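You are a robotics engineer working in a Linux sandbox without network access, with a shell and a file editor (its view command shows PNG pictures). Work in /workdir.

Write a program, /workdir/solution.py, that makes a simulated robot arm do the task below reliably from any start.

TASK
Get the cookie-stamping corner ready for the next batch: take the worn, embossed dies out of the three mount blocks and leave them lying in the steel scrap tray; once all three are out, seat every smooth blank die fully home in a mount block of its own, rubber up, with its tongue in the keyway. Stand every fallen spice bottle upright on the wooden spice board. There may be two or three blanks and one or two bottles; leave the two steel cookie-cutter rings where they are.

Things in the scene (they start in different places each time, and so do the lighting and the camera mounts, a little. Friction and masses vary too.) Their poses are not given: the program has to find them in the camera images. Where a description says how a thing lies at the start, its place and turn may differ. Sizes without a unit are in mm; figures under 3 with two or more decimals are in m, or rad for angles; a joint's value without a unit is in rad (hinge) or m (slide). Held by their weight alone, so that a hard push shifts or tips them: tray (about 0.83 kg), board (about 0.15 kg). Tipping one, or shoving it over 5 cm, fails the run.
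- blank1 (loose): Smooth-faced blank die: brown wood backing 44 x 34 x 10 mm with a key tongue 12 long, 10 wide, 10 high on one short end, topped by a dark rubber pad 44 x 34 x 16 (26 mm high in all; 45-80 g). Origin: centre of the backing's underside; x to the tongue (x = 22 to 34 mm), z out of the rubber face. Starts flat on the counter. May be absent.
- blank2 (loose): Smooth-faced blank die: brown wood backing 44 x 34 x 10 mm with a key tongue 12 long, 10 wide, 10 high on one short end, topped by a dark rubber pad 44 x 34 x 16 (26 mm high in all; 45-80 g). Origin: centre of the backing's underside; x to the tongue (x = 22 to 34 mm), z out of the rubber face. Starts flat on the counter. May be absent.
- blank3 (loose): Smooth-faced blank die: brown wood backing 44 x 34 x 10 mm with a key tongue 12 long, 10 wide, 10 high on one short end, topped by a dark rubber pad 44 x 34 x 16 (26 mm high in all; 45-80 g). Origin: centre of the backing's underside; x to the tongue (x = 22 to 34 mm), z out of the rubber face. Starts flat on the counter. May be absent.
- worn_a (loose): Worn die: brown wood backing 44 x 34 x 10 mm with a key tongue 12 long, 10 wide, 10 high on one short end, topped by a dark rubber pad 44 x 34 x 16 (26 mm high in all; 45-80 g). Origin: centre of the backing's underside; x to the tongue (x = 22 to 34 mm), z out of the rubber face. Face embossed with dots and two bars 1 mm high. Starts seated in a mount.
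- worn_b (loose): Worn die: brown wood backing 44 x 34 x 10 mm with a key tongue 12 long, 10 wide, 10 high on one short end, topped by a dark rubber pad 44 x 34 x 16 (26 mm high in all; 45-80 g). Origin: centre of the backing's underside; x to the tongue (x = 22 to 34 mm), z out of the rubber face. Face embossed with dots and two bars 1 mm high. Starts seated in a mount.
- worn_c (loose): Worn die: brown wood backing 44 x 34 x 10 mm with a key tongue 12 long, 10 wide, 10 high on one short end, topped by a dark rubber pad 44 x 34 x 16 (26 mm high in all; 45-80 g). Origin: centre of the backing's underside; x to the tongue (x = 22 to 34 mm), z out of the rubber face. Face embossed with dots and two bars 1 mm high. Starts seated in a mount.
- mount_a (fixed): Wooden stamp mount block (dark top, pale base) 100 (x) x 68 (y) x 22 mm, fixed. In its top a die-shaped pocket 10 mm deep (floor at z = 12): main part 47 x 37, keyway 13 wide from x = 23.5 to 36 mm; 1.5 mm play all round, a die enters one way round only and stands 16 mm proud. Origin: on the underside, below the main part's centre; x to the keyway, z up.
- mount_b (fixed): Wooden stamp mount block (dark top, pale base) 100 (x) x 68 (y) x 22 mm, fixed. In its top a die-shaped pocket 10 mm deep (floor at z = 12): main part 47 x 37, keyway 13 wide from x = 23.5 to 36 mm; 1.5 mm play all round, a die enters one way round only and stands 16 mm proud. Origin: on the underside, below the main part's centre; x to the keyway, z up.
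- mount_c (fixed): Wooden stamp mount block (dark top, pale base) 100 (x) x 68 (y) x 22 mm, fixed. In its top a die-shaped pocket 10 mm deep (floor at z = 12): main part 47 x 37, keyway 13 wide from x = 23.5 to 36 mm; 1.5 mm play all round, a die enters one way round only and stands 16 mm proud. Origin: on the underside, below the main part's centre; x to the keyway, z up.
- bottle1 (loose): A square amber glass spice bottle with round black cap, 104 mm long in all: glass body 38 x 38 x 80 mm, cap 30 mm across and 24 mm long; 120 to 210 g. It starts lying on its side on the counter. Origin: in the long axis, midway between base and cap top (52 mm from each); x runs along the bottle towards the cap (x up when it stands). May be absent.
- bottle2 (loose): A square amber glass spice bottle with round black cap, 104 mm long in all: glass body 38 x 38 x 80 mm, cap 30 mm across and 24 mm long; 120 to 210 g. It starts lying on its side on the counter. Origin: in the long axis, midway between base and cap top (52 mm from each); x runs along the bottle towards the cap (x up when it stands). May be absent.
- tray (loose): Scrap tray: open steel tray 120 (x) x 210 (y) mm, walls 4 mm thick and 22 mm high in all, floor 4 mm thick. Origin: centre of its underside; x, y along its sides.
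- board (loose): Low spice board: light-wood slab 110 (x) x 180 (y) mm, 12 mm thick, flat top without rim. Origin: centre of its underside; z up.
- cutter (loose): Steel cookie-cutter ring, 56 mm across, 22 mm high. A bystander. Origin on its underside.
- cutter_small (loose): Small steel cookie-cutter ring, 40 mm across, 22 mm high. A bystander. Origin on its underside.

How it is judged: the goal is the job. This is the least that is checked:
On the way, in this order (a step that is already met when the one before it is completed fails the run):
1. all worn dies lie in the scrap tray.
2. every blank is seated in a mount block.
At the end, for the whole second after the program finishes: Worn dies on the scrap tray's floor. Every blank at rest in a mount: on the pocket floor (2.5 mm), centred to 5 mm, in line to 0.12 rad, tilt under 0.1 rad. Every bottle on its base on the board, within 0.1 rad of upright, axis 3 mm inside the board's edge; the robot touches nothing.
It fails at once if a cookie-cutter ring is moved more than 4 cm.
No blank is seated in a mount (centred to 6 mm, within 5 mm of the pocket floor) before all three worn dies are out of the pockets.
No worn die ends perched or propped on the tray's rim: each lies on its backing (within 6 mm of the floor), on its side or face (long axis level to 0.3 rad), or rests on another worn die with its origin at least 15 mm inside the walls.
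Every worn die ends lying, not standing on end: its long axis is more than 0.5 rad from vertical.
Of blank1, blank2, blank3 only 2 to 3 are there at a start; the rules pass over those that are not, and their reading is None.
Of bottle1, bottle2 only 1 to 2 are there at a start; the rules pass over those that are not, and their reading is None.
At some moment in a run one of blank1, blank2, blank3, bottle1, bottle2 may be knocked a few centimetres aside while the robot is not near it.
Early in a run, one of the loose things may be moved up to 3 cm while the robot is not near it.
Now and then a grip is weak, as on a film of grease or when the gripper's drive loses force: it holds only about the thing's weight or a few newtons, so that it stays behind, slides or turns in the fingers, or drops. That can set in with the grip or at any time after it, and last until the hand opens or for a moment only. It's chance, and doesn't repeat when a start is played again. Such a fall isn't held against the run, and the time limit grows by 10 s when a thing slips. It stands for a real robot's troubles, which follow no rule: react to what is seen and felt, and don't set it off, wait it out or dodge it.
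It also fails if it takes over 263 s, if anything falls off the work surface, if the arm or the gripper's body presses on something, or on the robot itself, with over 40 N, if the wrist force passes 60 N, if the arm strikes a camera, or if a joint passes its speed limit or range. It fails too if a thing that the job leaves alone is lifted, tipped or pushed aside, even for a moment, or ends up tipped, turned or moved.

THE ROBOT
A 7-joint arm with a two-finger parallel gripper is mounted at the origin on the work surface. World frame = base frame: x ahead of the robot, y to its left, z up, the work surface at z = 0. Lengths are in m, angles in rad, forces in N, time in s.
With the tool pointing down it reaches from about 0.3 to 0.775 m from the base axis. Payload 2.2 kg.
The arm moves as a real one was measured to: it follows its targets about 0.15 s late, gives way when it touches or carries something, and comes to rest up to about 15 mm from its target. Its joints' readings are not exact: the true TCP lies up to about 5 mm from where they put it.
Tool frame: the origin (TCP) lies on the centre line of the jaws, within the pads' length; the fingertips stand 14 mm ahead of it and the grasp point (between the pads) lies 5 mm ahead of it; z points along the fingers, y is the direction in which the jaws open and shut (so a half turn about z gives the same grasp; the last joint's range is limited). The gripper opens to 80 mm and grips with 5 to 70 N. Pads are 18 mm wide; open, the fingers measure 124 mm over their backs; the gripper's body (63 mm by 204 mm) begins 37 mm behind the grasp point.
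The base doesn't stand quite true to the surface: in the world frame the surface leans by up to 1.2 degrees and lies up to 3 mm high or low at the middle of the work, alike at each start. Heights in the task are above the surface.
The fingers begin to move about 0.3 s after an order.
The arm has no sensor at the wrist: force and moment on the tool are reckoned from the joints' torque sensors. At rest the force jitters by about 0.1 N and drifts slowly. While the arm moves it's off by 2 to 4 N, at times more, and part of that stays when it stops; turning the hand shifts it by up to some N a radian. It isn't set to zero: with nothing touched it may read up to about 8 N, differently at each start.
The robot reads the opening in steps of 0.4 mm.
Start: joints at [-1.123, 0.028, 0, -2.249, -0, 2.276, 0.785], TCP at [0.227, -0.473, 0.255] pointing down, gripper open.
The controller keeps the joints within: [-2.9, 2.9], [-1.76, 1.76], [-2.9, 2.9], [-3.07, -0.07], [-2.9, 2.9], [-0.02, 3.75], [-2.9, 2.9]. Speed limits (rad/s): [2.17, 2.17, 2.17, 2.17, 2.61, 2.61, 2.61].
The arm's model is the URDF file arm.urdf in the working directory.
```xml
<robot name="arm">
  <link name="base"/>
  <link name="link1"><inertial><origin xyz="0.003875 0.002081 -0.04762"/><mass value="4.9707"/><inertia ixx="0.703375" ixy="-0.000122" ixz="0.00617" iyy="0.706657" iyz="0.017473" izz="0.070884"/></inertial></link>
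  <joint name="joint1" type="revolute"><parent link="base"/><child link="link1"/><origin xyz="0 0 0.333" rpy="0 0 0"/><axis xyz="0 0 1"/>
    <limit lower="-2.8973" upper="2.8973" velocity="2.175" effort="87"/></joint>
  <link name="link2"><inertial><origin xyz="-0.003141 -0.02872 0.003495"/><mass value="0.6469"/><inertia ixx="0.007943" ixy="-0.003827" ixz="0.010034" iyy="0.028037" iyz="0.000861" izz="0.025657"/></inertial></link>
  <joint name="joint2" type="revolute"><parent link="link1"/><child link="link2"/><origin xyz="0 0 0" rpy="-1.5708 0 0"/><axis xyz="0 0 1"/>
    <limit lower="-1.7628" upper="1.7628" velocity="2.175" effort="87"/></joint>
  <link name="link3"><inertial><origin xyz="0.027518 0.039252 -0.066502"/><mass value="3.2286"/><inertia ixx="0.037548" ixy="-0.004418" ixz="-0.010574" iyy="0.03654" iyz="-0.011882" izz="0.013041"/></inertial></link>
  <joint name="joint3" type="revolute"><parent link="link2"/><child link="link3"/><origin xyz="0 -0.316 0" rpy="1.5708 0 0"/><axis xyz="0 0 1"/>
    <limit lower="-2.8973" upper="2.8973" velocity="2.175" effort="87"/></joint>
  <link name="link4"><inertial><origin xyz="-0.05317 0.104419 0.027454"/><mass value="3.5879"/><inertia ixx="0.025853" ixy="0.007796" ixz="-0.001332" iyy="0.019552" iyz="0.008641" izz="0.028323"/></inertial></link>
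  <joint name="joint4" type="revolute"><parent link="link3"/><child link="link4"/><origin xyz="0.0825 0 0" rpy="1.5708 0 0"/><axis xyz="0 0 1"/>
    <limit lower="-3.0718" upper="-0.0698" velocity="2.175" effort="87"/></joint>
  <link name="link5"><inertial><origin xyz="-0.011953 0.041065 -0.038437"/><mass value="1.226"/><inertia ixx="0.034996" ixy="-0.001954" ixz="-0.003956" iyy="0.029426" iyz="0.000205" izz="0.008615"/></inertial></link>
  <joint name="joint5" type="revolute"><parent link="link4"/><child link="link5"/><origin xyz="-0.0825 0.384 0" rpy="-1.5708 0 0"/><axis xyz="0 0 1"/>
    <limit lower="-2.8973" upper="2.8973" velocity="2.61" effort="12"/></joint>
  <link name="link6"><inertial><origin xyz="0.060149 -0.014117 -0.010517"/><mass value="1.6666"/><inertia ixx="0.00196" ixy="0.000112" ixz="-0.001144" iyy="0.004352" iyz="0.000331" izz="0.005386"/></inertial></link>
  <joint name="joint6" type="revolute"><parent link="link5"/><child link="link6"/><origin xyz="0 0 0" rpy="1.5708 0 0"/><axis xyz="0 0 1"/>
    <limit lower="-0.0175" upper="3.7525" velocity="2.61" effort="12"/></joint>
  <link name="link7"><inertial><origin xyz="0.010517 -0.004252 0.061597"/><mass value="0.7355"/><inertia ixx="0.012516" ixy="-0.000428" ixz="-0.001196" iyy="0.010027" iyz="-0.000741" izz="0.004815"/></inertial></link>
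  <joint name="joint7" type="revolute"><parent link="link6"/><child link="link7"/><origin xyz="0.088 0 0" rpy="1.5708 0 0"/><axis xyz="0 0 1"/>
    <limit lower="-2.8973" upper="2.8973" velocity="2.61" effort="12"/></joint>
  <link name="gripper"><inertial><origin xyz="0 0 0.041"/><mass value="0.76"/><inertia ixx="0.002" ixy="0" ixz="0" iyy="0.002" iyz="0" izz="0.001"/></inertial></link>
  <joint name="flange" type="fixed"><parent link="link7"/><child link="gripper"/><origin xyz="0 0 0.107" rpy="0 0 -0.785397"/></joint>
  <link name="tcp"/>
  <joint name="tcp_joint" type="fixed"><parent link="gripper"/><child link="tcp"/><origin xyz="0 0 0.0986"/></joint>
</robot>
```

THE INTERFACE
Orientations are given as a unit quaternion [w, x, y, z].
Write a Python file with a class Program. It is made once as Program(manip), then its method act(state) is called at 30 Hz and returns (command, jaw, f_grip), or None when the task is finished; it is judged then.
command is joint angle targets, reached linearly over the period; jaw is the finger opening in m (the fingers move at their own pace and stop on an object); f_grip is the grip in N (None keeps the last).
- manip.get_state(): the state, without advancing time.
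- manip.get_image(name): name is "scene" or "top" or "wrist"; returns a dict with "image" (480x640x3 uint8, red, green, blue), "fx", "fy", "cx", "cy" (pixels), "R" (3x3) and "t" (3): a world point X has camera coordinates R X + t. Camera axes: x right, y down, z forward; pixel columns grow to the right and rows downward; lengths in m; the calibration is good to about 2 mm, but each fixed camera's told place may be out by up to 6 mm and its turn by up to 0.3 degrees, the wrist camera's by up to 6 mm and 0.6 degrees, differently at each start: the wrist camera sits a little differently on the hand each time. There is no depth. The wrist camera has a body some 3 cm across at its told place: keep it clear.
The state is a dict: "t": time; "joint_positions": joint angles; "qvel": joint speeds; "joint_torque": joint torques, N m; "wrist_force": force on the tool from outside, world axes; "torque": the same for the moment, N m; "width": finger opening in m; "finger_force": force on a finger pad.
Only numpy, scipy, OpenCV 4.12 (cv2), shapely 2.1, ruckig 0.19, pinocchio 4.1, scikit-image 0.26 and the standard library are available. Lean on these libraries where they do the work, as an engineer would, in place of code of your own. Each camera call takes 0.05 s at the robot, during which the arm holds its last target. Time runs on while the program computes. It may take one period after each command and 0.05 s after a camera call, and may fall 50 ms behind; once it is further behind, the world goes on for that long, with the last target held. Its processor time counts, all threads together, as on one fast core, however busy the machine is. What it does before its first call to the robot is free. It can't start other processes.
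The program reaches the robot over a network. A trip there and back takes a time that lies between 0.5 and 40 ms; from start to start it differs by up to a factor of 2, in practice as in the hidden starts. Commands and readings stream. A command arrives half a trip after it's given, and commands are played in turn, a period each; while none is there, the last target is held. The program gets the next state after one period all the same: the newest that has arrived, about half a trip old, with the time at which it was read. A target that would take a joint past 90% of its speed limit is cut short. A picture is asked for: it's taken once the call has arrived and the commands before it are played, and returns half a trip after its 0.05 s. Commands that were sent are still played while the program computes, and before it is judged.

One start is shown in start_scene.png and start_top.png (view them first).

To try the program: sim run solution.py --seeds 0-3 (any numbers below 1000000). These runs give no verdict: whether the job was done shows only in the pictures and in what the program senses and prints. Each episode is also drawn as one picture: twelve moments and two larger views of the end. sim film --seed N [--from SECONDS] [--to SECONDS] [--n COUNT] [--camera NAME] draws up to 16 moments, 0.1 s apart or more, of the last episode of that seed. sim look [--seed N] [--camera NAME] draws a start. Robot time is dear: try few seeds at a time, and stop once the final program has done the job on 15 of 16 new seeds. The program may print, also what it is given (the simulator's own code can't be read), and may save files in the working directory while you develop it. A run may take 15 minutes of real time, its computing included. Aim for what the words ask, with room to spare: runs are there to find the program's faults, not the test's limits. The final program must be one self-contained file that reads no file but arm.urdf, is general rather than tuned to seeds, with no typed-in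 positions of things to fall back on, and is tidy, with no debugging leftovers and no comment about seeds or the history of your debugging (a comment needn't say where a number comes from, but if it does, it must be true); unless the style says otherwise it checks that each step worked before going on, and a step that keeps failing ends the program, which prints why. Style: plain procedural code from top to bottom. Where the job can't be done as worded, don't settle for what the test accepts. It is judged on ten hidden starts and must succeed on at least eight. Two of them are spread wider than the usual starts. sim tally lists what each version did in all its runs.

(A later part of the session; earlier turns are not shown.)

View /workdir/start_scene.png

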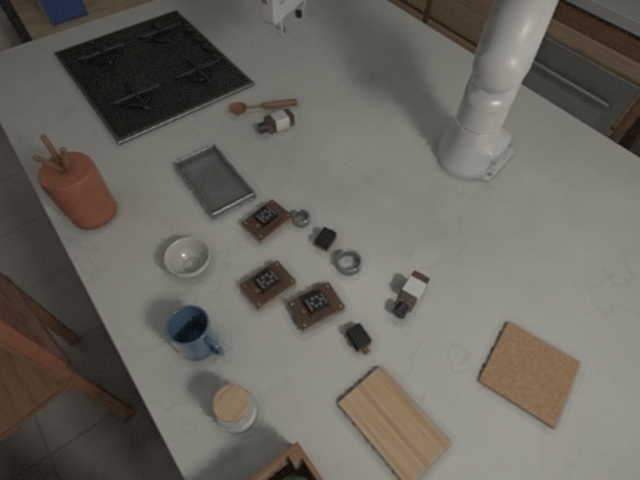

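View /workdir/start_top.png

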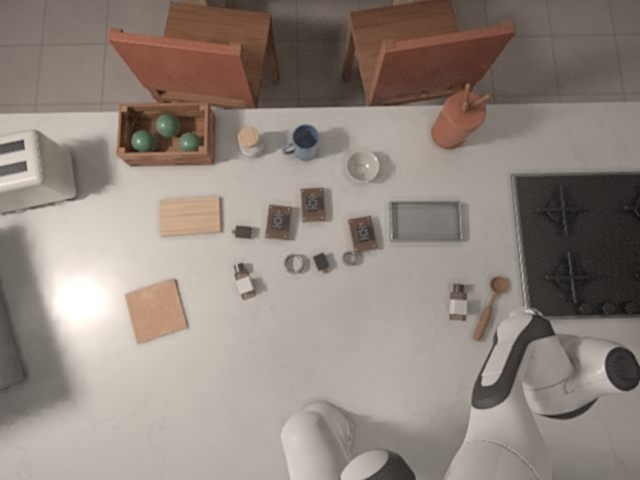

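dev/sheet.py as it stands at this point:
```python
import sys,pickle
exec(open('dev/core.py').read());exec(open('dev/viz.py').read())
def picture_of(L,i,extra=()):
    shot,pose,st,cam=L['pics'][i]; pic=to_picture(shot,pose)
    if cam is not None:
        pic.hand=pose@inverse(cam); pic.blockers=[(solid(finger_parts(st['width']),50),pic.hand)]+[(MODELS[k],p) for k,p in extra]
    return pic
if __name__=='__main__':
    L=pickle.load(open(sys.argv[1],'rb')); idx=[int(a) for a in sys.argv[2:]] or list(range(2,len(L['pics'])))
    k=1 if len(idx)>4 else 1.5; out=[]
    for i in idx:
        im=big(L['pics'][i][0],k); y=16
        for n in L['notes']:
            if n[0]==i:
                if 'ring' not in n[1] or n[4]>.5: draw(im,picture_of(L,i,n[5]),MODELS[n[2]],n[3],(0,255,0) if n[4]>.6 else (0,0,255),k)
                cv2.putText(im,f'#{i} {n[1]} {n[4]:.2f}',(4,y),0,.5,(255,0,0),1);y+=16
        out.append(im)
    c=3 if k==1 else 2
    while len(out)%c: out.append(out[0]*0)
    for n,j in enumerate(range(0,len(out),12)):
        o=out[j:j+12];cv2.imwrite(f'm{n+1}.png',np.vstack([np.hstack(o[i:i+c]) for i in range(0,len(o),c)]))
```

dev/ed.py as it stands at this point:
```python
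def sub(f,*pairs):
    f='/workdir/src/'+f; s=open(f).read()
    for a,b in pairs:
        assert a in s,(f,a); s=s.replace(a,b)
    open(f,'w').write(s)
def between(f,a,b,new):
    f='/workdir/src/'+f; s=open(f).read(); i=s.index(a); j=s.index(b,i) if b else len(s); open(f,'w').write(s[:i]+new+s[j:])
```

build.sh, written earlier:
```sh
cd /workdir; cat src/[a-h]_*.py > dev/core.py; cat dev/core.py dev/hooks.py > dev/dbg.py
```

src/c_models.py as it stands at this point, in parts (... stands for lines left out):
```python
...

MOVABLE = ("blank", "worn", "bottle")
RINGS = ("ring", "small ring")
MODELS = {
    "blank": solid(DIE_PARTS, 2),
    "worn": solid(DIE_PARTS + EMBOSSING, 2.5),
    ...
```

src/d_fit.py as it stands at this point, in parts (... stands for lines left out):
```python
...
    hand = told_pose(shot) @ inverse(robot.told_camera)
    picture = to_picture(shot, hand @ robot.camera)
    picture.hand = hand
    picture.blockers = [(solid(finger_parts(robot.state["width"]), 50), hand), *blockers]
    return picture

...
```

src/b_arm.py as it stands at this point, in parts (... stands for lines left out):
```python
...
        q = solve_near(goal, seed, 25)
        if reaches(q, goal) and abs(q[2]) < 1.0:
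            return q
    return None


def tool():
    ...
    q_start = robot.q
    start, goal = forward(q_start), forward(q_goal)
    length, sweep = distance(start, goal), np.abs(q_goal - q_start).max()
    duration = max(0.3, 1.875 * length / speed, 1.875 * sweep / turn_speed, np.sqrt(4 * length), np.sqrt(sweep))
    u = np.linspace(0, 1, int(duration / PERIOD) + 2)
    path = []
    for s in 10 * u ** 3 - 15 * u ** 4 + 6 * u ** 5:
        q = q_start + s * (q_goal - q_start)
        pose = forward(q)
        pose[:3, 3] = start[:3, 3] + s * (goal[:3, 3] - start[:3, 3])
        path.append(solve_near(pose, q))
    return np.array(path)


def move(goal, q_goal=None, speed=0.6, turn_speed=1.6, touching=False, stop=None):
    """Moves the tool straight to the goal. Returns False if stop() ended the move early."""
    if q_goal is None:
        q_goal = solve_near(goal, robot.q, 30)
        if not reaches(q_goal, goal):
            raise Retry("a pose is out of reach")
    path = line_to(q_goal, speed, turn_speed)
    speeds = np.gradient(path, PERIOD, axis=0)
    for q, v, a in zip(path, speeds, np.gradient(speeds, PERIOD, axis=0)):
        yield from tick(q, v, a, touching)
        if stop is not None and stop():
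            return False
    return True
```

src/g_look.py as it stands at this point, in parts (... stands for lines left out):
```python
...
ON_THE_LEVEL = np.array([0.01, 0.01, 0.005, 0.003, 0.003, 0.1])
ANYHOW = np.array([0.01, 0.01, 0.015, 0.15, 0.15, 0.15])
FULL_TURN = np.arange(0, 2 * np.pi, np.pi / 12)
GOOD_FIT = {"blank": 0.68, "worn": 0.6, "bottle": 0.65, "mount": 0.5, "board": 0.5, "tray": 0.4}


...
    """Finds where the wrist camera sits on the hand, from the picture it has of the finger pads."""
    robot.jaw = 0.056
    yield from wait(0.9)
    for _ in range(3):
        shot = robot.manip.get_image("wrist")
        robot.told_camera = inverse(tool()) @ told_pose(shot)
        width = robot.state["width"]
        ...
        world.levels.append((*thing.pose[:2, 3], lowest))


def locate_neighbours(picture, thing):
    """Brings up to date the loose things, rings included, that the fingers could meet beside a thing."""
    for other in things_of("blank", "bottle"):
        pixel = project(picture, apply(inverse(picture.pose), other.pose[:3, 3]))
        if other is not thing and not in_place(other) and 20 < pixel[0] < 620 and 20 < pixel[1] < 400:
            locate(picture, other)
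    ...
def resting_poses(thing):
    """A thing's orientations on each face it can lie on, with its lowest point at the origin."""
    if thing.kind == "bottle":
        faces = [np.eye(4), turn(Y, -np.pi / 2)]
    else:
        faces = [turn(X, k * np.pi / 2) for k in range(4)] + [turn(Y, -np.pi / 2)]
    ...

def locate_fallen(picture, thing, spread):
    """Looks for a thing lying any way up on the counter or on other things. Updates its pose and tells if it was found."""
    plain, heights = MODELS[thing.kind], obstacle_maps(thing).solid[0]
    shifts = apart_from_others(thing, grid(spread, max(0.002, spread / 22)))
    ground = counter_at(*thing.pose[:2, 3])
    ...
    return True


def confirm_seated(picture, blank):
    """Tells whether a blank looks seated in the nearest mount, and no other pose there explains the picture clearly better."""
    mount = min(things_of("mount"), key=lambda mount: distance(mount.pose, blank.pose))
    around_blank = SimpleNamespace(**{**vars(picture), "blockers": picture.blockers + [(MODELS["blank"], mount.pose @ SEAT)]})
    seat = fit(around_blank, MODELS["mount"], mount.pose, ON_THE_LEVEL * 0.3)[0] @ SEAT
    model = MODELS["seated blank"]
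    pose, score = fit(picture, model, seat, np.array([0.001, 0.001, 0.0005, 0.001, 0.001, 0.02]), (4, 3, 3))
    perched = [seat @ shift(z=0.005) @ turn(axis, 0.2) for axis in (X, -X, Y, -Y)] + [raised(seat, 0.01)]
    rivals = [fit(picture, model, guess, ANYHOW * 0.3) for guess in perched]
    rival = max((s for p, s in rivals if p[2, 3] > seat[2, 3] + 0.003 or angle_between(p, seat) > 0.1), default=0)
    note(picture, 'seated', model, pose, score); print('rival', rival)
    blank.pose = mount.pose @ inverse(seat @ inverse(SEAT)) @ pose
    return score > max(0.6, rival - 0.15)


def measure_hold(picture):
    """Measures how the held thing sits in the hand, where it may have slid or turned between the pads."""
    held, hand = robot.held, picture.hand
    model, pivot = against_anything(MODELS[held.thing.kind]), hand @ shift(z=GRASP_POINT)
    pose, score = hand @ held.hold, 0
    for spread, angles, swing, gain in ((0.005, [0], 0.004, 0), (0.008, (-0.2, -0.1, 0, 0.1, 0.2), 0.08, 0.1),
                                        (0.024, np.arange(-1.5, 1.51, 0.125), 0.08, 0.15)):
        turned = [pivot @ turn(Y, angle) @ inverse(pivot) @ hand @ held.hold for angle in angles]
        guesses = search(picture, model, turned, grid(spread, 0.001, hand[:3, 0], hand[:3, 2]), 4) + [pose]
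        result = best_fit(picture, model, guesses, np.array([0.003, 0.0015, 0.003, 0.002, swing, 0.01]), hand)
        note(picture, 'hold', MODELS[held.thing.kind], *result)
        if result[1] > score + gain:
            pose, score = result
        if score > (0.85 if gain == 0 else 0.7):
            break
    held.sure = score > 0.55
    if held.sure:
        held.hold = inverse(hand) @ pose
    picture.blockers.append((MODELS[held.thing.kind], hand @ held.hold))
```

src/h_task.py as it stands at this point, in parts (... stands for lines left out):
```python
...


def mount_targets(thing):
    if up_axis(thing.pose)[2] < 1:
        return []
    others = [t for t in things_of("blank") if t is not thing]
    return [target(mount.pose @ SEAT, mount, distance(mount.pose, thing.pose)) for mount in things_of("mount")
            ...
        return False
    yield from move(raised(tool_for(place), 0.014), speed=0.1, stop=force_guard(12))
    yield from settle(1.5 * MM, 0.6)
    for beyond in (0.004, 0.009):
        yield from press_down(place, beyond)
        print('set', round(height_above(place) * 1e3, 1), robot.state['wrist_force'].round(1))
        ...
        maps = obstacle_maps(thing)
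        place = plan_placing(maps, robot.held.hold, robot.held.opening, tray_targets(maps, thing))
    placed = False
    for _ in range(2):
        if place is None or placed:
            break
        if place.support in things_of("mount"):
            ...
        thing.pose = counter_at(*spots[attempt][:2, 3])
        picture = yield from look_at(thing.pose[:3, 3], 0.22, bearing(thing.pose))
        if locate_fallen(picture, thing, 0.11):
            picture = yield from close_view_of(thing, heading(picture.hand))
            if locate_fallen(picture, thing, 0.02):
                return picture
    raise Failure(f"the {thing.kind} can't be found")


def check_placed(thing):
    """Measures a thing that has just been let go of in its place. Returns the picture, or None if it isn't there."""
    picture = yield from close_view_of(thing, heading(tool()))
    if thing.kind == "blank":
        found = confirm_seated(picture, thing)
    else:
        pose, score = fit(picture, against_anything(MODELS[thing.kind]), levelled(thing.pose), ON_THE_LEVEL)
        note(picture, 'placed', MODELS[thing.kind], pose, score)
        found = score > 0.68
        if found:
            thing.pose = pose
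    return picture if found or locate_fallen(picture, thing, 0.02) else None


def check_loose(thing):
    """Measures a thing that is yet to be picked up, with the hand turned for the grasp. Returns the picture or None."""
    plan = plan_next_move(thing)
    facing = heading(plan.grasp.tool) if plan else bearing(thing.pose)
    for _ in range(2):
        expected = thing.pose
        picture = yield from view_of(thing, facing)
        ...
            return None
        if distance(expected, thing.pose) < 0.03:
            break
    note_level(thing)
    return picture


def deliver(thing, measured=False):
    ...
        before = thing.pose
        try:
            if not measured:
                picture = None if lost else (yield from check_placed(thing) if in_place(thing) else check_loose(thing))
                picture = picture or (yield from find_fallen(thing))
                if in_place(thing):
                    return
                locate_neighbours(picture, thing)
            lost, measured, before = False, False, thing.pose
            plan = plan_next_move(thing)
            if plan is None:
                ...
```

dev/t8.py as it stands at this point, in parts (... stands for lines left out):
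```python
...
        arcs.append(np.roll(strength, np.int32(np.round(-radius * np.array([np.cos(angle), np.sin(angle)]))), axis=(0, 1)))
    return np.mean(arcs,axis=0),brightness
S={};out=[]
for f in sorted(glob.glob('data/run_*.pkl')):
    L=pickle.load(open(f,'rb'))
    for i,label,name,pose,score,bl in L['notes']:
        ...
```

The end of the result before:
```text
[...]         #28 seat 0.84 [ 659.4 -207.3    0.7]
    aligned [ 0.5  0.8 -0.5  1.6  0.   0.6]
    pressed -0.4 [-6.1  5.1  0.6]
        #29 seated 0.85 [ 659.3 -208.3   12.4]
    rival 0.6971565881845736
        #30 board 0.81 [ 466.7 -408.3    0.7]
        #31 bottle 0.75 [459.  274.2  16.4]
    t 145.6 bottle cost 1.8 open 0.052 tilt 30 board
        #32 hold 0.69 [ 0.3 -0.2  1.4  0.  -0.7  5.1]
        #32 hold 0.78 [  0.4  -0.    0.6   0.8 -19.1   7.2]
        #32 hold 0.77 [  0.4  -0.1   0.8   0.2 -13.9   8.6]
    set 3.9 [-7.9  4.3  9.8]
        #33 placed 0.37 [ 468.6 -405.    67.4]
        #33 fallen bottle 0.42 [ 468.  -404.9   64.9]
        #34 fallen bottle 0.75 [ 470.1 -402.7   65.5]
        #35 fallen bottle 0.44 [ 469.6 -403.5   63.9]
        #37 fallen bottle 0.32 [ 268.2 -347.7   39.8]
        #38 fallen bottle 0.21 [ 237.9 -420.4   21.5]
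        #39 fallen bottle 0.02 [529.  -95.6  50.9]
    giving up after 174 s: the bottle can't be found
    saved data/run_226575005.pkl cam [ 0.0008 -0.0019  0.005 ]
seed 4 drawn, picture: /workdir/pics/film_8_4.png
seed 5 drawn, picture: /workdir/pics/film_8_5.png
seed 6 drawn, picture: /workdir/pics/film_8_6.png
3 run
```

```bash
cd /workdir; python dev/sheet.py data/run_226516910.pkl 2 23 26 28; mv m1.png m3.png;  python dev/sheet.py data/run_226575005.pkl 16 17 18 20 21 26 32 33 34 35 31 3
```

View /workdir/m1.png

View /workdir/m3.png

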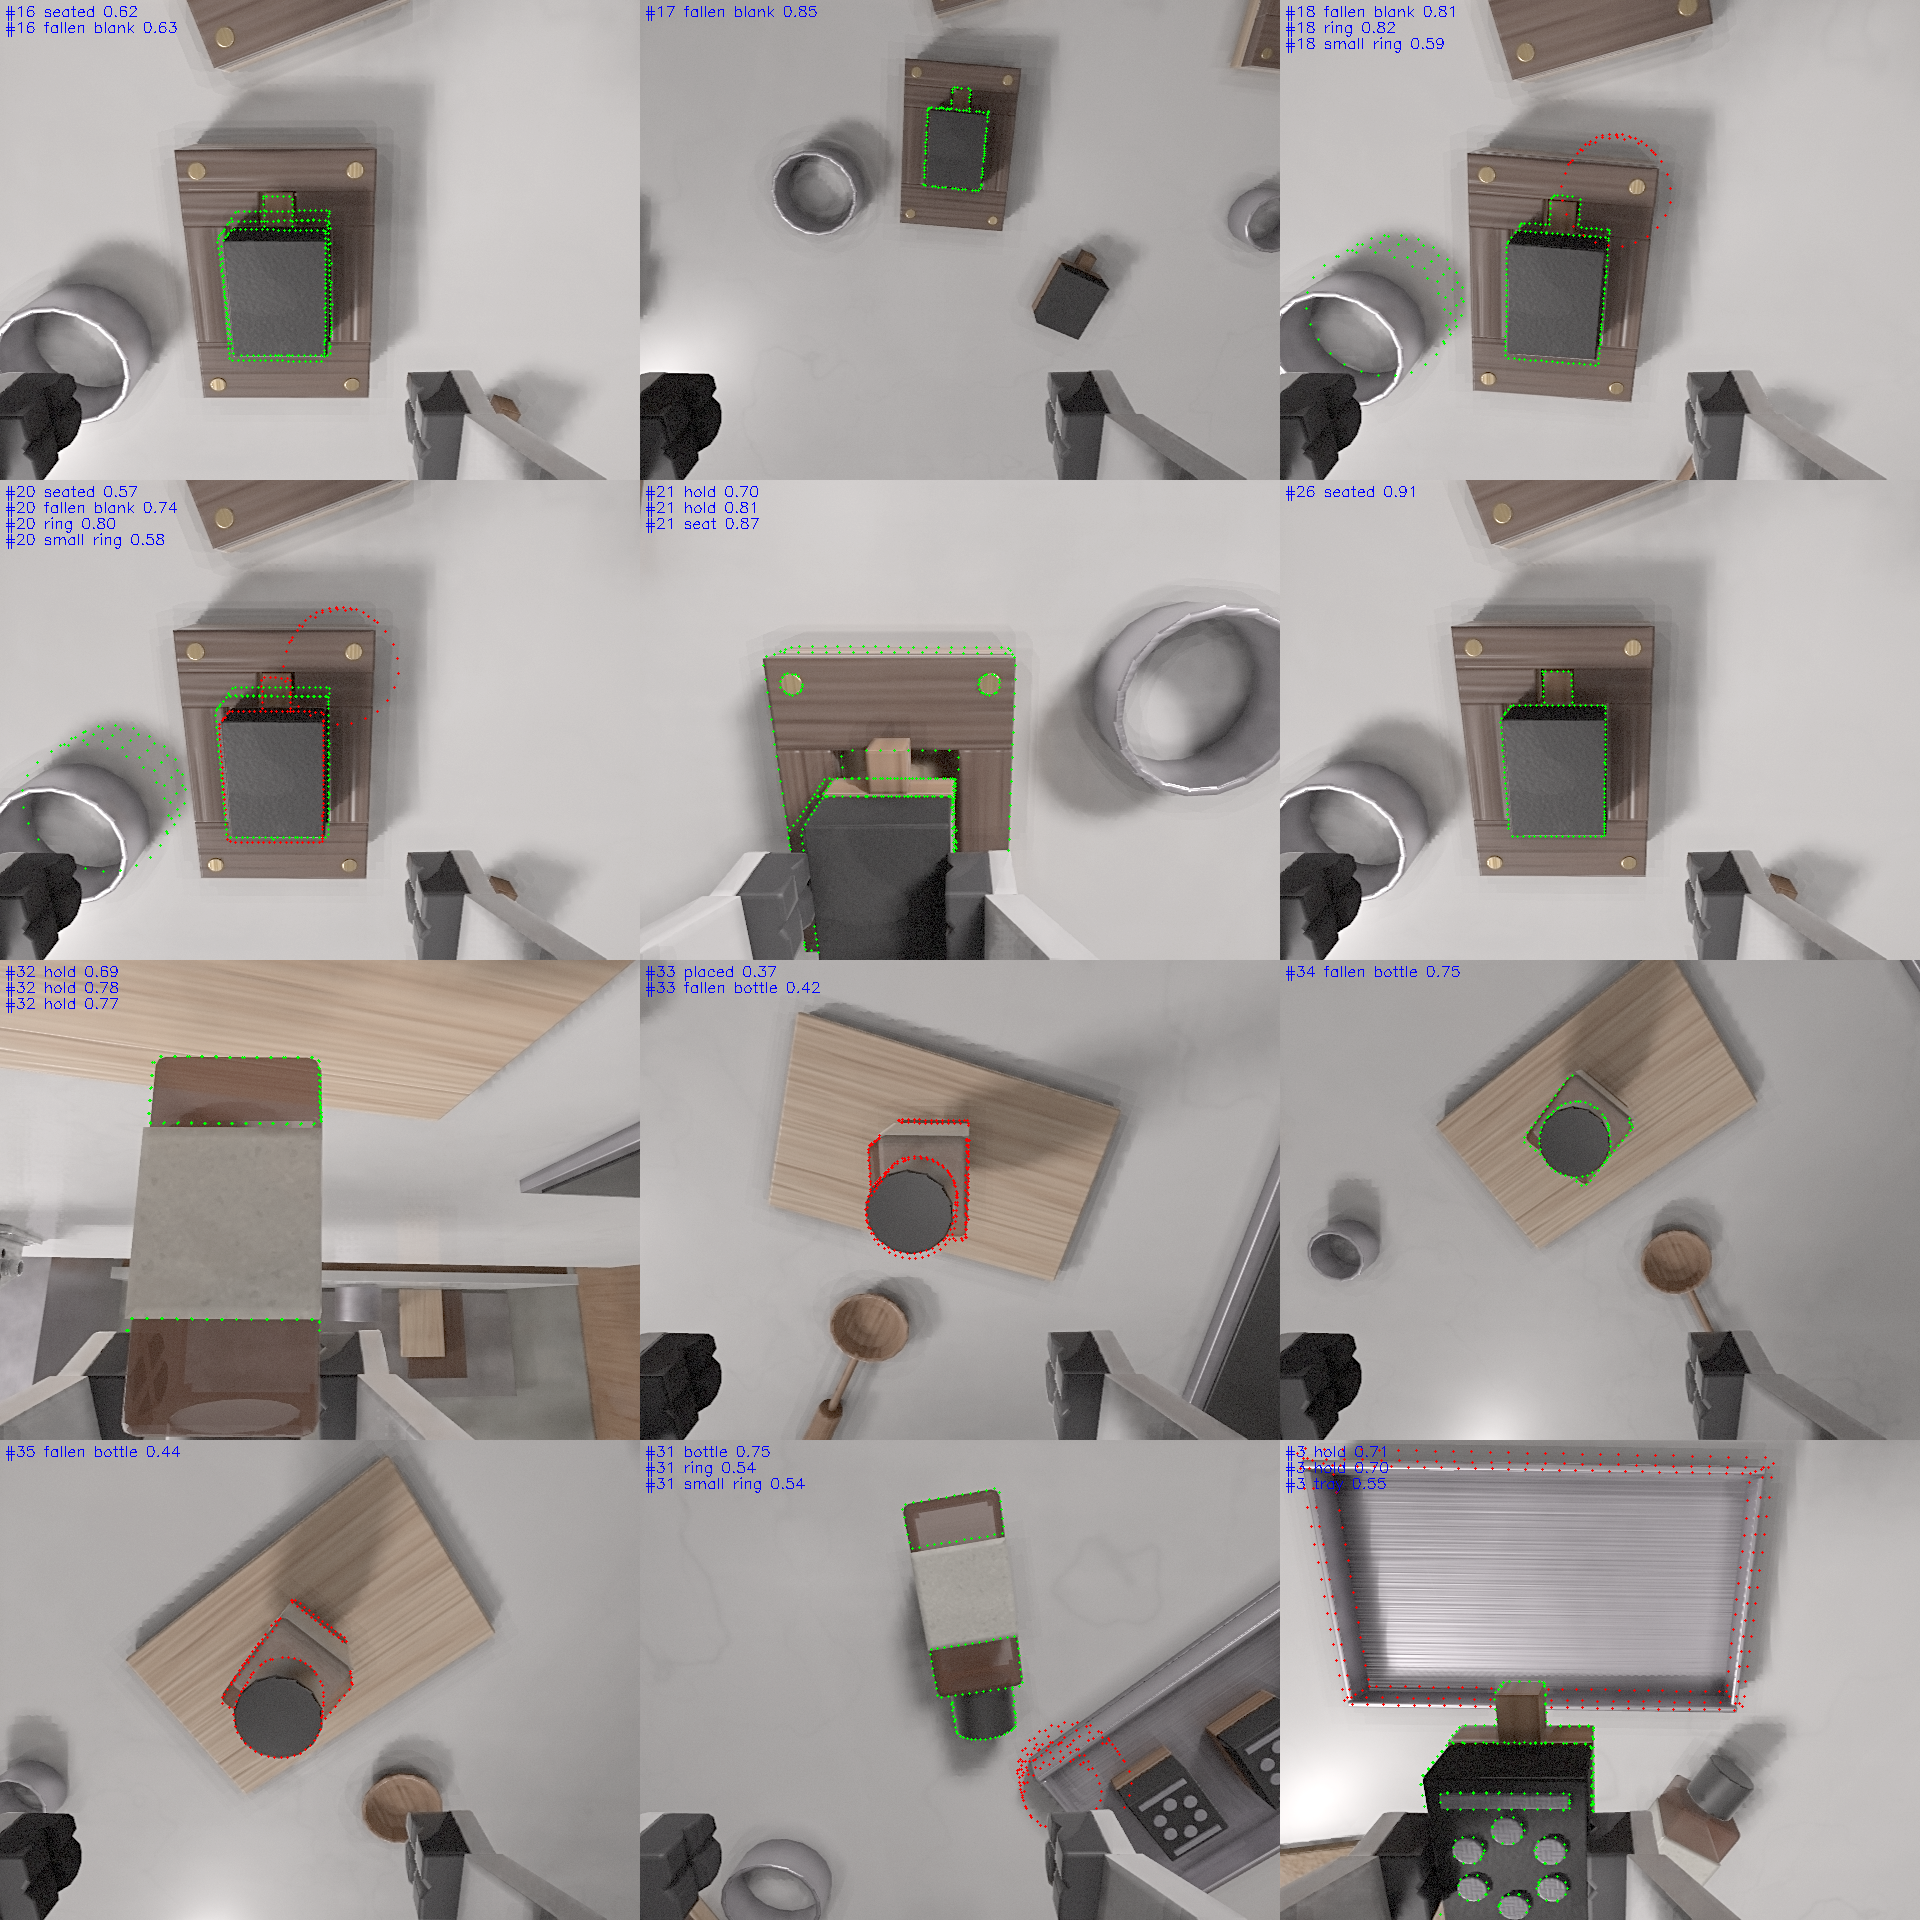

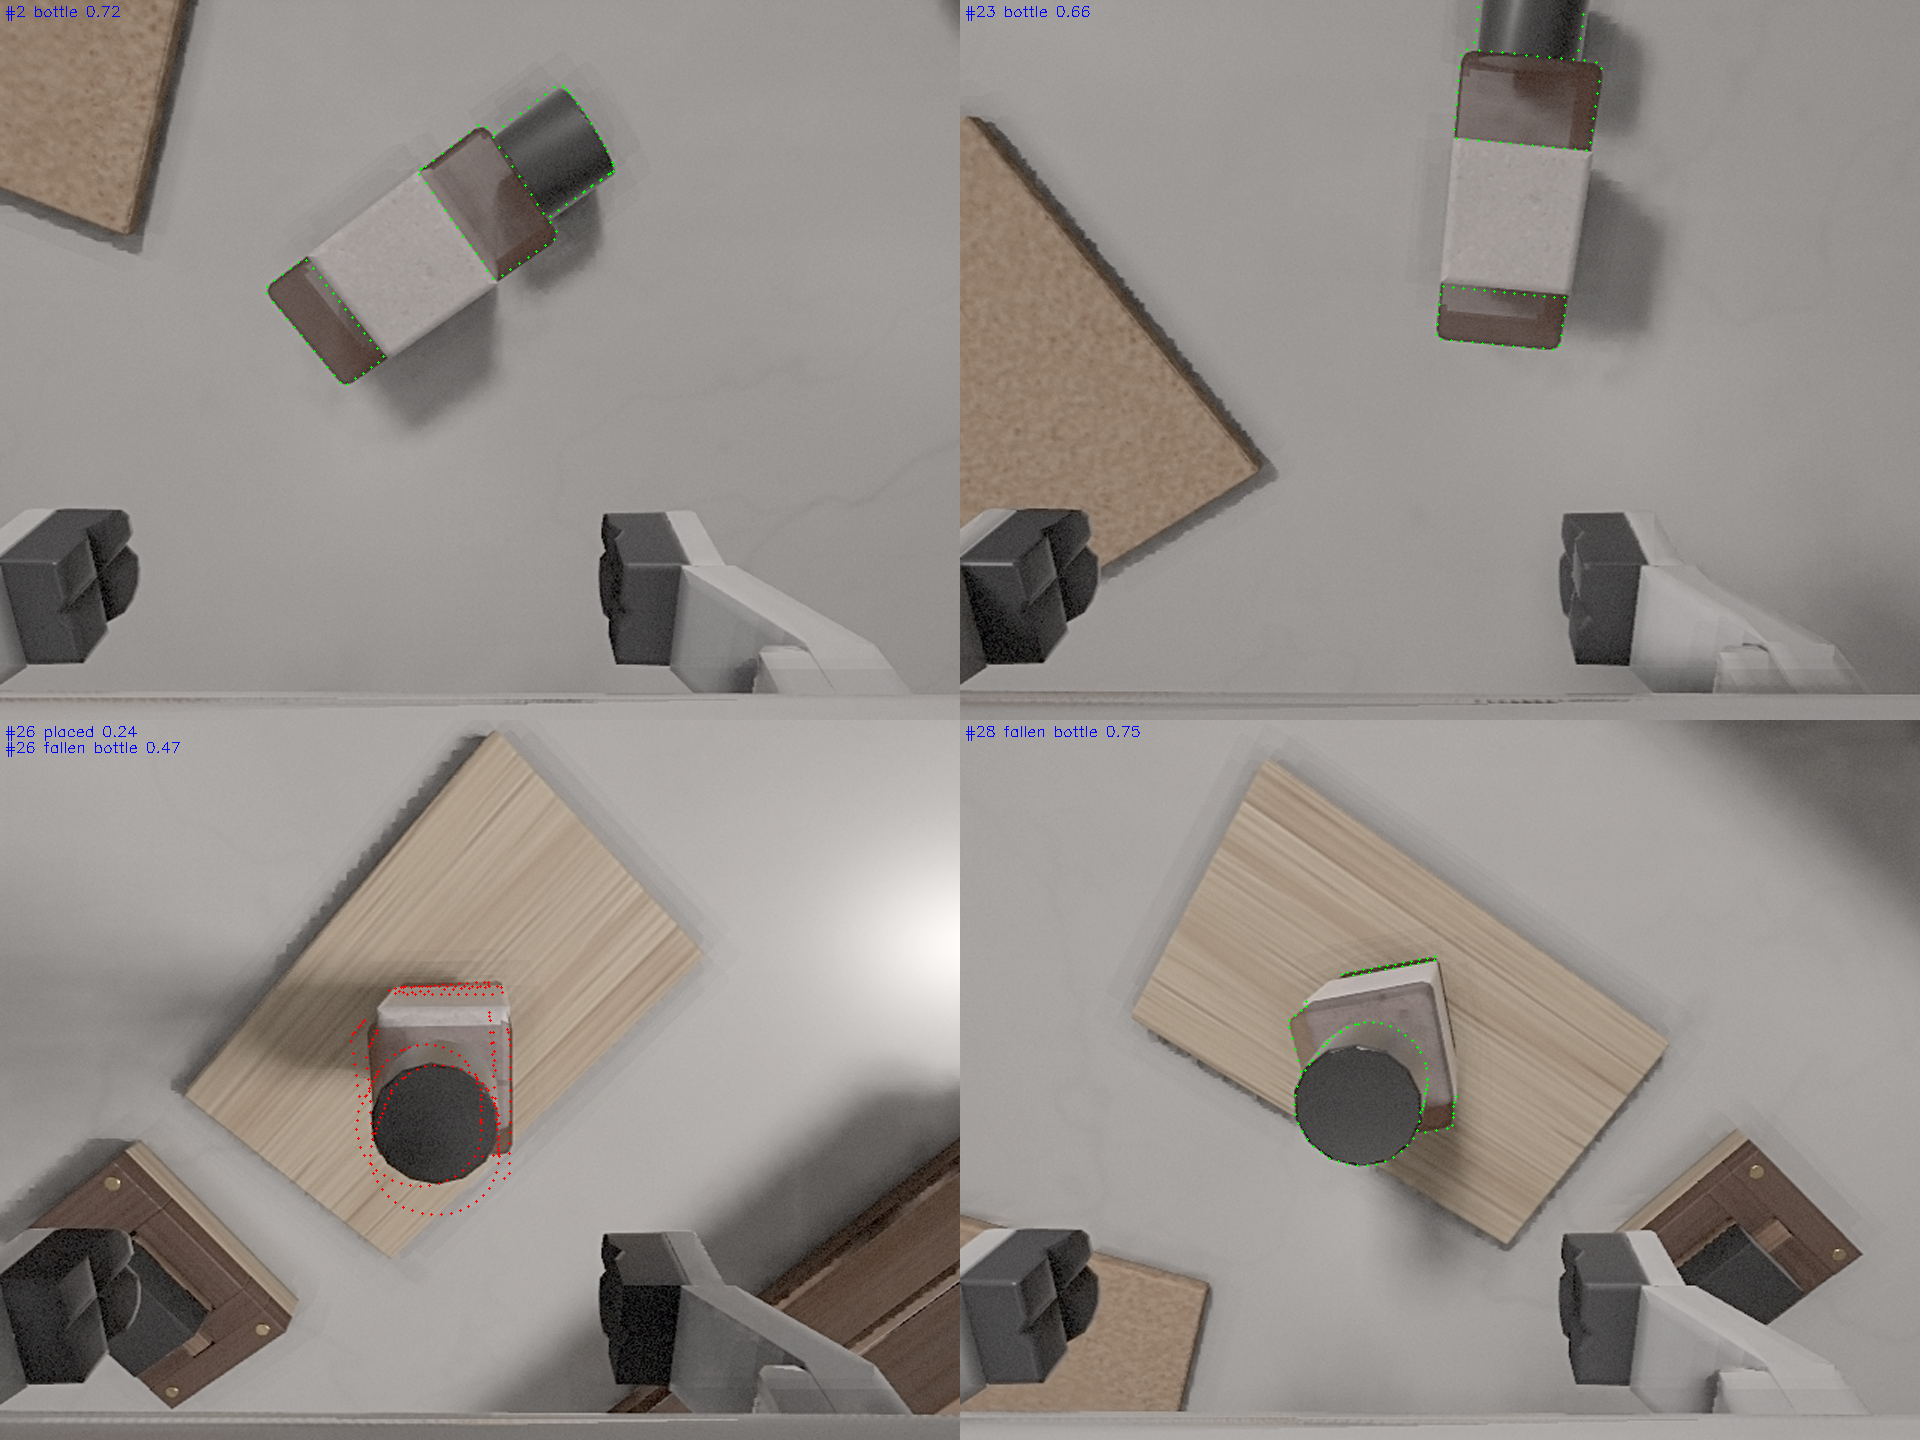

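```bash
cd /workdir/dev; python - <<'EOF'
from ed import *
sub('c_models.py',('''    "board":''','''    "cap top": solid([("cap", disc("cap", 14.8, (51.8, 52), sides=48)[1][:, ::-1])], 3),
    "board":''',),("MODELS = {",'''HAND_FRONT = block("label", (-21, 21), (-102, 102), (-60, -33))
MODELS = {'''))
sub('d_fit.py',('solid(finger_parts(robot.state["width"]), 50)','solid(finger_parts(robot.state["width"]) + [HAND_FRONT], 50)'))
between('b_arm.py','    duration = max(0.3','def move','''    duration = max(0.3, 1.875 * length / speed, 1.875 * sweep / turn_speed, np.sqrt(4 * length), np.sqrt(sweep))
    for _ in range(2):
        u = np.linspace(0, 1, int(duration / PERIOD) + 2)
        path = []
        for s in 10 * u ** 3 - 15 * u ** 4 + 6 * u ** 5:
            q = q_start + s * (q_goal - q_start)
            pose = forward(q)
            pose[:3, 3] = start[:3, 3] + s * (goal[:3, 3] - start[:3, 3])
            path.append(solve_near(pose, q))
        excess = np.abs(np.diff(path, axis=0)).max() / PERIOD / turn_speed
        if excess < 1.03:
            break
        duration *= min(excess, 3)
    return np.array(path)


''')
sub('b_arm.py',("turn_speed=1.6","turn_speed=1.5"))
between('g_look.py','def confirm_seated','def measure_hold','''def confirm_seated(picture, blank):
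    """Tells whether a blank looks seated in the nearest mount, and no perched pose explains the picture clearly better."""
    mount = min(things_of("mount"), key=lambda mount: distance(mount.pose, blank.pose))
    around_blank = SimpleNamespace(**{**vars(picture), "blockers": picture.blockers + [(MODELS["blank"], mount.pose @ SEAT)]})
    seat = fit(around_blank, MODELS["mount"], mount.pose, ON_THE_LEVEL * 0.3)[0] @ SEAT
    model, play = MODELS["seated blank"], np.array([0.0005, 0.0005, 0.0005, 0.001, 0.001, 0.02])
    pose, score = max((fit(picture, model, seat @ shift(*step), play, (4, 3, 3)) for step in grid(0.001, 0.001)),
                      key=lambda result: result[1])
    perched = [seat @ shift(z=0.005) @ turn(axis, 0.2) for axis in (X, -X, Y, -Y)] + [raised(seat, 0.01)]
    rivals = [fit(picture, model, guess, ANYHOW * 0.3) for guess in perched]
    rival = max((s for p, s in rivals if p[2, 3] > seat[2, 3] + 0.003 or angle_between(p, seat) > 0.1), default=0)
    note(picture, 'seated', model, pose, score); print('rival', round(rival, 2))
    if score < max(0.68, rival - 0.15):
        return False
    blank.pose = mount.pose @ SEAT
    return True


def confirm_standing(picture, bottle, spread):
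    """Tells whether a bottle stands upright, by the top of its cap; the glass shows too little from above."""
    ground, cap = counter_at(*bottle.pose[:2, 3]), MODELS["cap top"]
    guesses = search(picture, cap, [ground @ shift(z=height) @ turn(Y, -np.pi / 2) for height in (0.052, 0.058, 0.064)],
                     apart_from_others(bottle, grid(spread, 0.002)))
    pose, score = best_fit(picture, cap, guesses, ON_THE_LEVEL * (1, 1, 1, 1, 1, 0.01))
    note(picture, 'standing', cap, pose, score)
    if score < 0.8 or not 0.044 < pose[2, 3] - ground[2, 3] < 0.072:
        return False
    turned = spun(pose, np.arange(0, np.pi / 2, np.pi / 16))
    bottle.pose = best_fit(picture, against_anything(MODELS["bottle"]), turned, ON_THE_LEVEL * (0.03, 0.03, 0.03, 1, 1, 1))[0]
    return True


def confirm_lying(picture, worn):
    """Tells whether a worn die lies flat where it was let go of."""
    model = against_anything(MODELS["worn"])
    guesses = search(picture, model, [levelled(worn.pose)], grid(0.008, 0.001)) + [levelled(worn.pose)]
    pose, score = best_fit(picture, model, guesses, ON_THE_LEVEL)
    note(picture, 'placed', MODELS["worn"], pose, score)
    if score > 0.7:
        worn.pose = pose
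    return score > 0.7


''')
sub('g_look.py',('"bottle": 0.65','"bottle": 0.57'),('''    plain, heights = MODELS''','''    if thing.kind == "bottle" and confirm_standing(picture, thing, spread):
        return True
    if thing.kind == "blank" and spread < 0.03 and any(distance(m.pose @ SEAT, thing.pose) < 0.025 for m in things_of("mount")):
        if confirm_seated(picture, thing):
            return True
    plain, heights = MODELS'''),("faces = [np.eye(4), turn(Y, -np.pi / 2)]","faces = [np.eye(4), turn(Y, -np.pi / 2)]"))
between('h_task.py','def check_placed','def check_loose','''def check_placed(thing):
    """Tells whether a thing that has just been let go of is still as it was put."""
    picture = yield from close_view_of(thing, heading(tool()))
    if thing.kind == "bottle":
        return confirm_standing(picture, thing, 0.016)
    return confirm_seated(picture, thing) if thing.kind == "blank" else confirm_lying(picture, thing)


''')
sub('h_task.py',('''            picture = yield from close_view_of(thing, heading(picture.hand))
            if locate_fallen(picture, thing, 0.02):
                return picture
''','''            locate_neighbours(picture, thing)
            if locate_fallen((yield from close_view_of(thing, heading(picture.hand))), thing, 0.02):
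                return
'''),("for the grasp. Returns the picture or None.","for the grasp. Tells if it was found."),
('''            return None
        if distance(expected''','''            return False
        if distance(expected'''),('''    note_level(thing)
    return picture''','''    note_level(thing)
    locate_neighbours(picture, thing)
    return True'''),
('''                picture = None if lost else (yield from check_placed(thing) if in_place(thing) else check_loose(thing))
                picture = picture or (yield from find_fallen(thing))
                if in_place(thing):
                    return
                locate_neighbours(picture, thing)
''','''                if lost or not (yield from check_placed(thing) if in_place(thing) else check_loose(thing)):
                    yield from find_fallen(thing)
                if in_place(thing):
                    return
'''),("for beyond in (0.004, 0.009):","for beyond in (0.005, 0.01, 0.015):"),
('''    if up_axis(thing.pose)[2] < 1:
        return []''','''    """The free mounts, for a blank that lies rubber up on the counter, where it can be measured well."""
    if thing.pose[2, 2] < np.cos(0.1) or thing.pose[2, 3] > counter_at(*thing.pose[:2, 3])[2, 3] + 0.008:
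        return []'''),("    for _ in range(3):\n        yield from settle(1 * MM","    for _ in range(2):\n        yield from settle(1 * MM"))
EOF
cd ..; sh dev/build.sh; cat > dev/t10.py <<'EOF'
import sys,glob,time;__name__='x'
exec(open('dev/sheet.py').read())
def note(p,l,m,pose,s): print('  ',l,round(s,2),None if pose is None else desc(pose)[:3],end='')
for f in sorted(glob.glob('data/run_*.pkl'))[2:]:
    L=pickle.load(open(f,'rb'));world.things=[];world.levels=[]
    for k,p in L['world']:
        if k in('mount','board'): t=add_thing(k,p);world.levels.append(p[:3,3])
    for i,label,name,pose,score,bl in L['notes']:
        pic=picture_of(L,i,bl)
        if label=='seated': print(f[-8:],i,round(score,2),end='');confirm_seated(pic,Thing(kind='blank',pose=pose))
        elif name=='bottle' and label!='hold':
            print(f[-8:],i,label,round(score,2),'colour',round(colour_match(pic,MODELS[name],pose),2),int(pose[2,3]*1e3),end='');b=Thing(kind='bottle',pose=pose);print(confirm_standing(pic,b,.1 if label[0]=='f' else .016))
EOF
python dev/t10.py
```

```text
4103.pkl 2 bottle 0.86 colour 1 15   standing 0.34 [424.  182.6  57.6]False
4103.pkl 18 0.93   seated 0.98 [573.7 170.9  10.1]rival 0.91
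4103.pkl 21 0.92   seated 0.91 [655.5   5.3  11.3]rival 0.83
4103.pkl 23 bottle 0.8 colour 1 19   standing 0.21 [ 502.3 -355.9   51.1]False
4103.pkl 25 bottle 0.48 colour 1 64   standing 0.77 [ 699.2 -214.4   62.7]False
4103.pkl 26 fallen bottle 0.83 colour 1 62   standing 0.87 [ 699.5 -212.6   61.2]True
4103.pkl 27 fallen bottle 0.83 colour 1 62   standing 0.92 [ 699.2 -211.8   63.6]True
4103.pkl 28 bottle 0.16 colour 0.17 14   standing 0.36 [415.1 209.1  52.7]False
4103.pkl 29 fallen bottle 0.79 colour 1 8   standing 0.33 [419.8 233.7  49.3]False
4103.pkl 30 fallen bottle 0.94 colour 1 14   standing 0.33 [429.  251.9  51.4]False
4103.pkl 32 bottle 0.63 colour 0.93 62   standing 0.85 [ 657.  -261.7   64.2]True
4103.pkl 33 fallen bottle 0.82 colour 1 62   standing 0.97 [ 657.6 -260.5   62.9]True
4103.pkl 34 fallen bottle 0.8 colour 1 62   standing 0.88 [ 657.1 -259.2   63.2]True
6910.pkl 2 bottle 0.72 colour 1 15   standing 0.38 [346.9 292.3  51.6]False
6910.pkl 18 0.74   seated 0.99 [570.1 250.8  10.3]rival 0.68
6910.pkl 21 0.88   seated 0.87 [ 547.8 -107.1   11.9]rival 0.78
6910.pkl 23 bottle 0.66 colour 1 17   standing 0.32 [377.6 263.4  58.3]False
6910.pkl 24 bottle 0.78 colour 1 15   standing 0.35 [358.  246.1  53. ]False
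6910.pkl 26 placed 0.24 colour 0.36 56   standing 0.93 [585.4 421.7  60.4]True
6910.pkl 26 fallen bottle 0.47 colour 0.97 62   standing 0.93 [585.5 421.5  59.8]True
6910.pkl 27 fallen bottle 0.84 colour 1 59   standing 0.94 [585.1 421.7  58.5]True
6910.pkl 28 fallen bottle 0.75 colour 1 58   standing 0.91 [584.4 421.9  60.4]True
0138.pkl 16 0.97   seated 0.97 [571.  -24.7  11.3]rival 0.81
0138.pkl 19 0.74   seated 0.85 [666.1 184.5  10.1]rival 0.75
0138.pkl 21 bottle 0.75 colour 1 17   standing 0.22 [ 414.5 -354.2   63.6]False
0138.pkl 23 placed 0.61 colour 1 60   standing 0.89 [ 631.9 -175.7   62.8]True
0138.pkl 23 fallen bottle 0.63 colour 1.0 62   standing 0.89 [ 631.9 -175.7   62.9]True
0138.pkl 24 bottle 0.74 colour 1 16   standing 0.33 [424.2 369.4  50.2]False
0138.pkl 26 placed 0.65 colour 1 61   standing 0.89 [ 605.3 -273.3   64.7]True
0138.pkl 26 fallen bottle 0.81 colour 1 60   standing 0.89 [ 605.3 -273.3   64.6]True
5005.pkl 16 0.62   seated 0.75 [567.2   5.3  10.7]rival 0.87
5005.pkl 20 0.57   seated 0.74 [567.3   5.8  11. ]rival 0.79
5005.pkl 26 0.91   seated 0.89 [566.6   4.5  10.5]rival 0.86
5005.pkl 29 0.85   seated 0.98 [ 659.1 -208.9   12.1]rival 0.7
5005.pkl 31 bottle 0.75 colour 1 16   standing 0.34 [463.4 274.2  49.1]False
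5005.pkl 33 placed 0.37 colour 0.03 67   standing 0.89 [ 469.5 -404.    66. ]True
5005.pkl 33 fallen bottle 0.42 colour 0.0 64   standing 0.42 [ 420.5 -395.9   62.4]False
5005.pkl 34 fallen bottle 0.75 colour 1 65   standing 0.91 [ 469.9 -404.2   66. ]True
5005.pkl 35 fallen bottle 0.44 colour 0.0 63   standing 0.94 [ 470.2 -403.5   66. ]True
5005.pkl 37 fallen bottle 0.32 colour 0.68 39   standing 0.0 [ 254.1 -345.5   64.4]False
5005.pkl 38 fallen bottle 0.21 colour 0.45 21   standing 0.36 [ 191.3 -413.    51.2]False
5005.pkl 39 fallen bottle 0.02 colour 0.0 50   standing 0.0 [521.  -93.4  51.9]False
```

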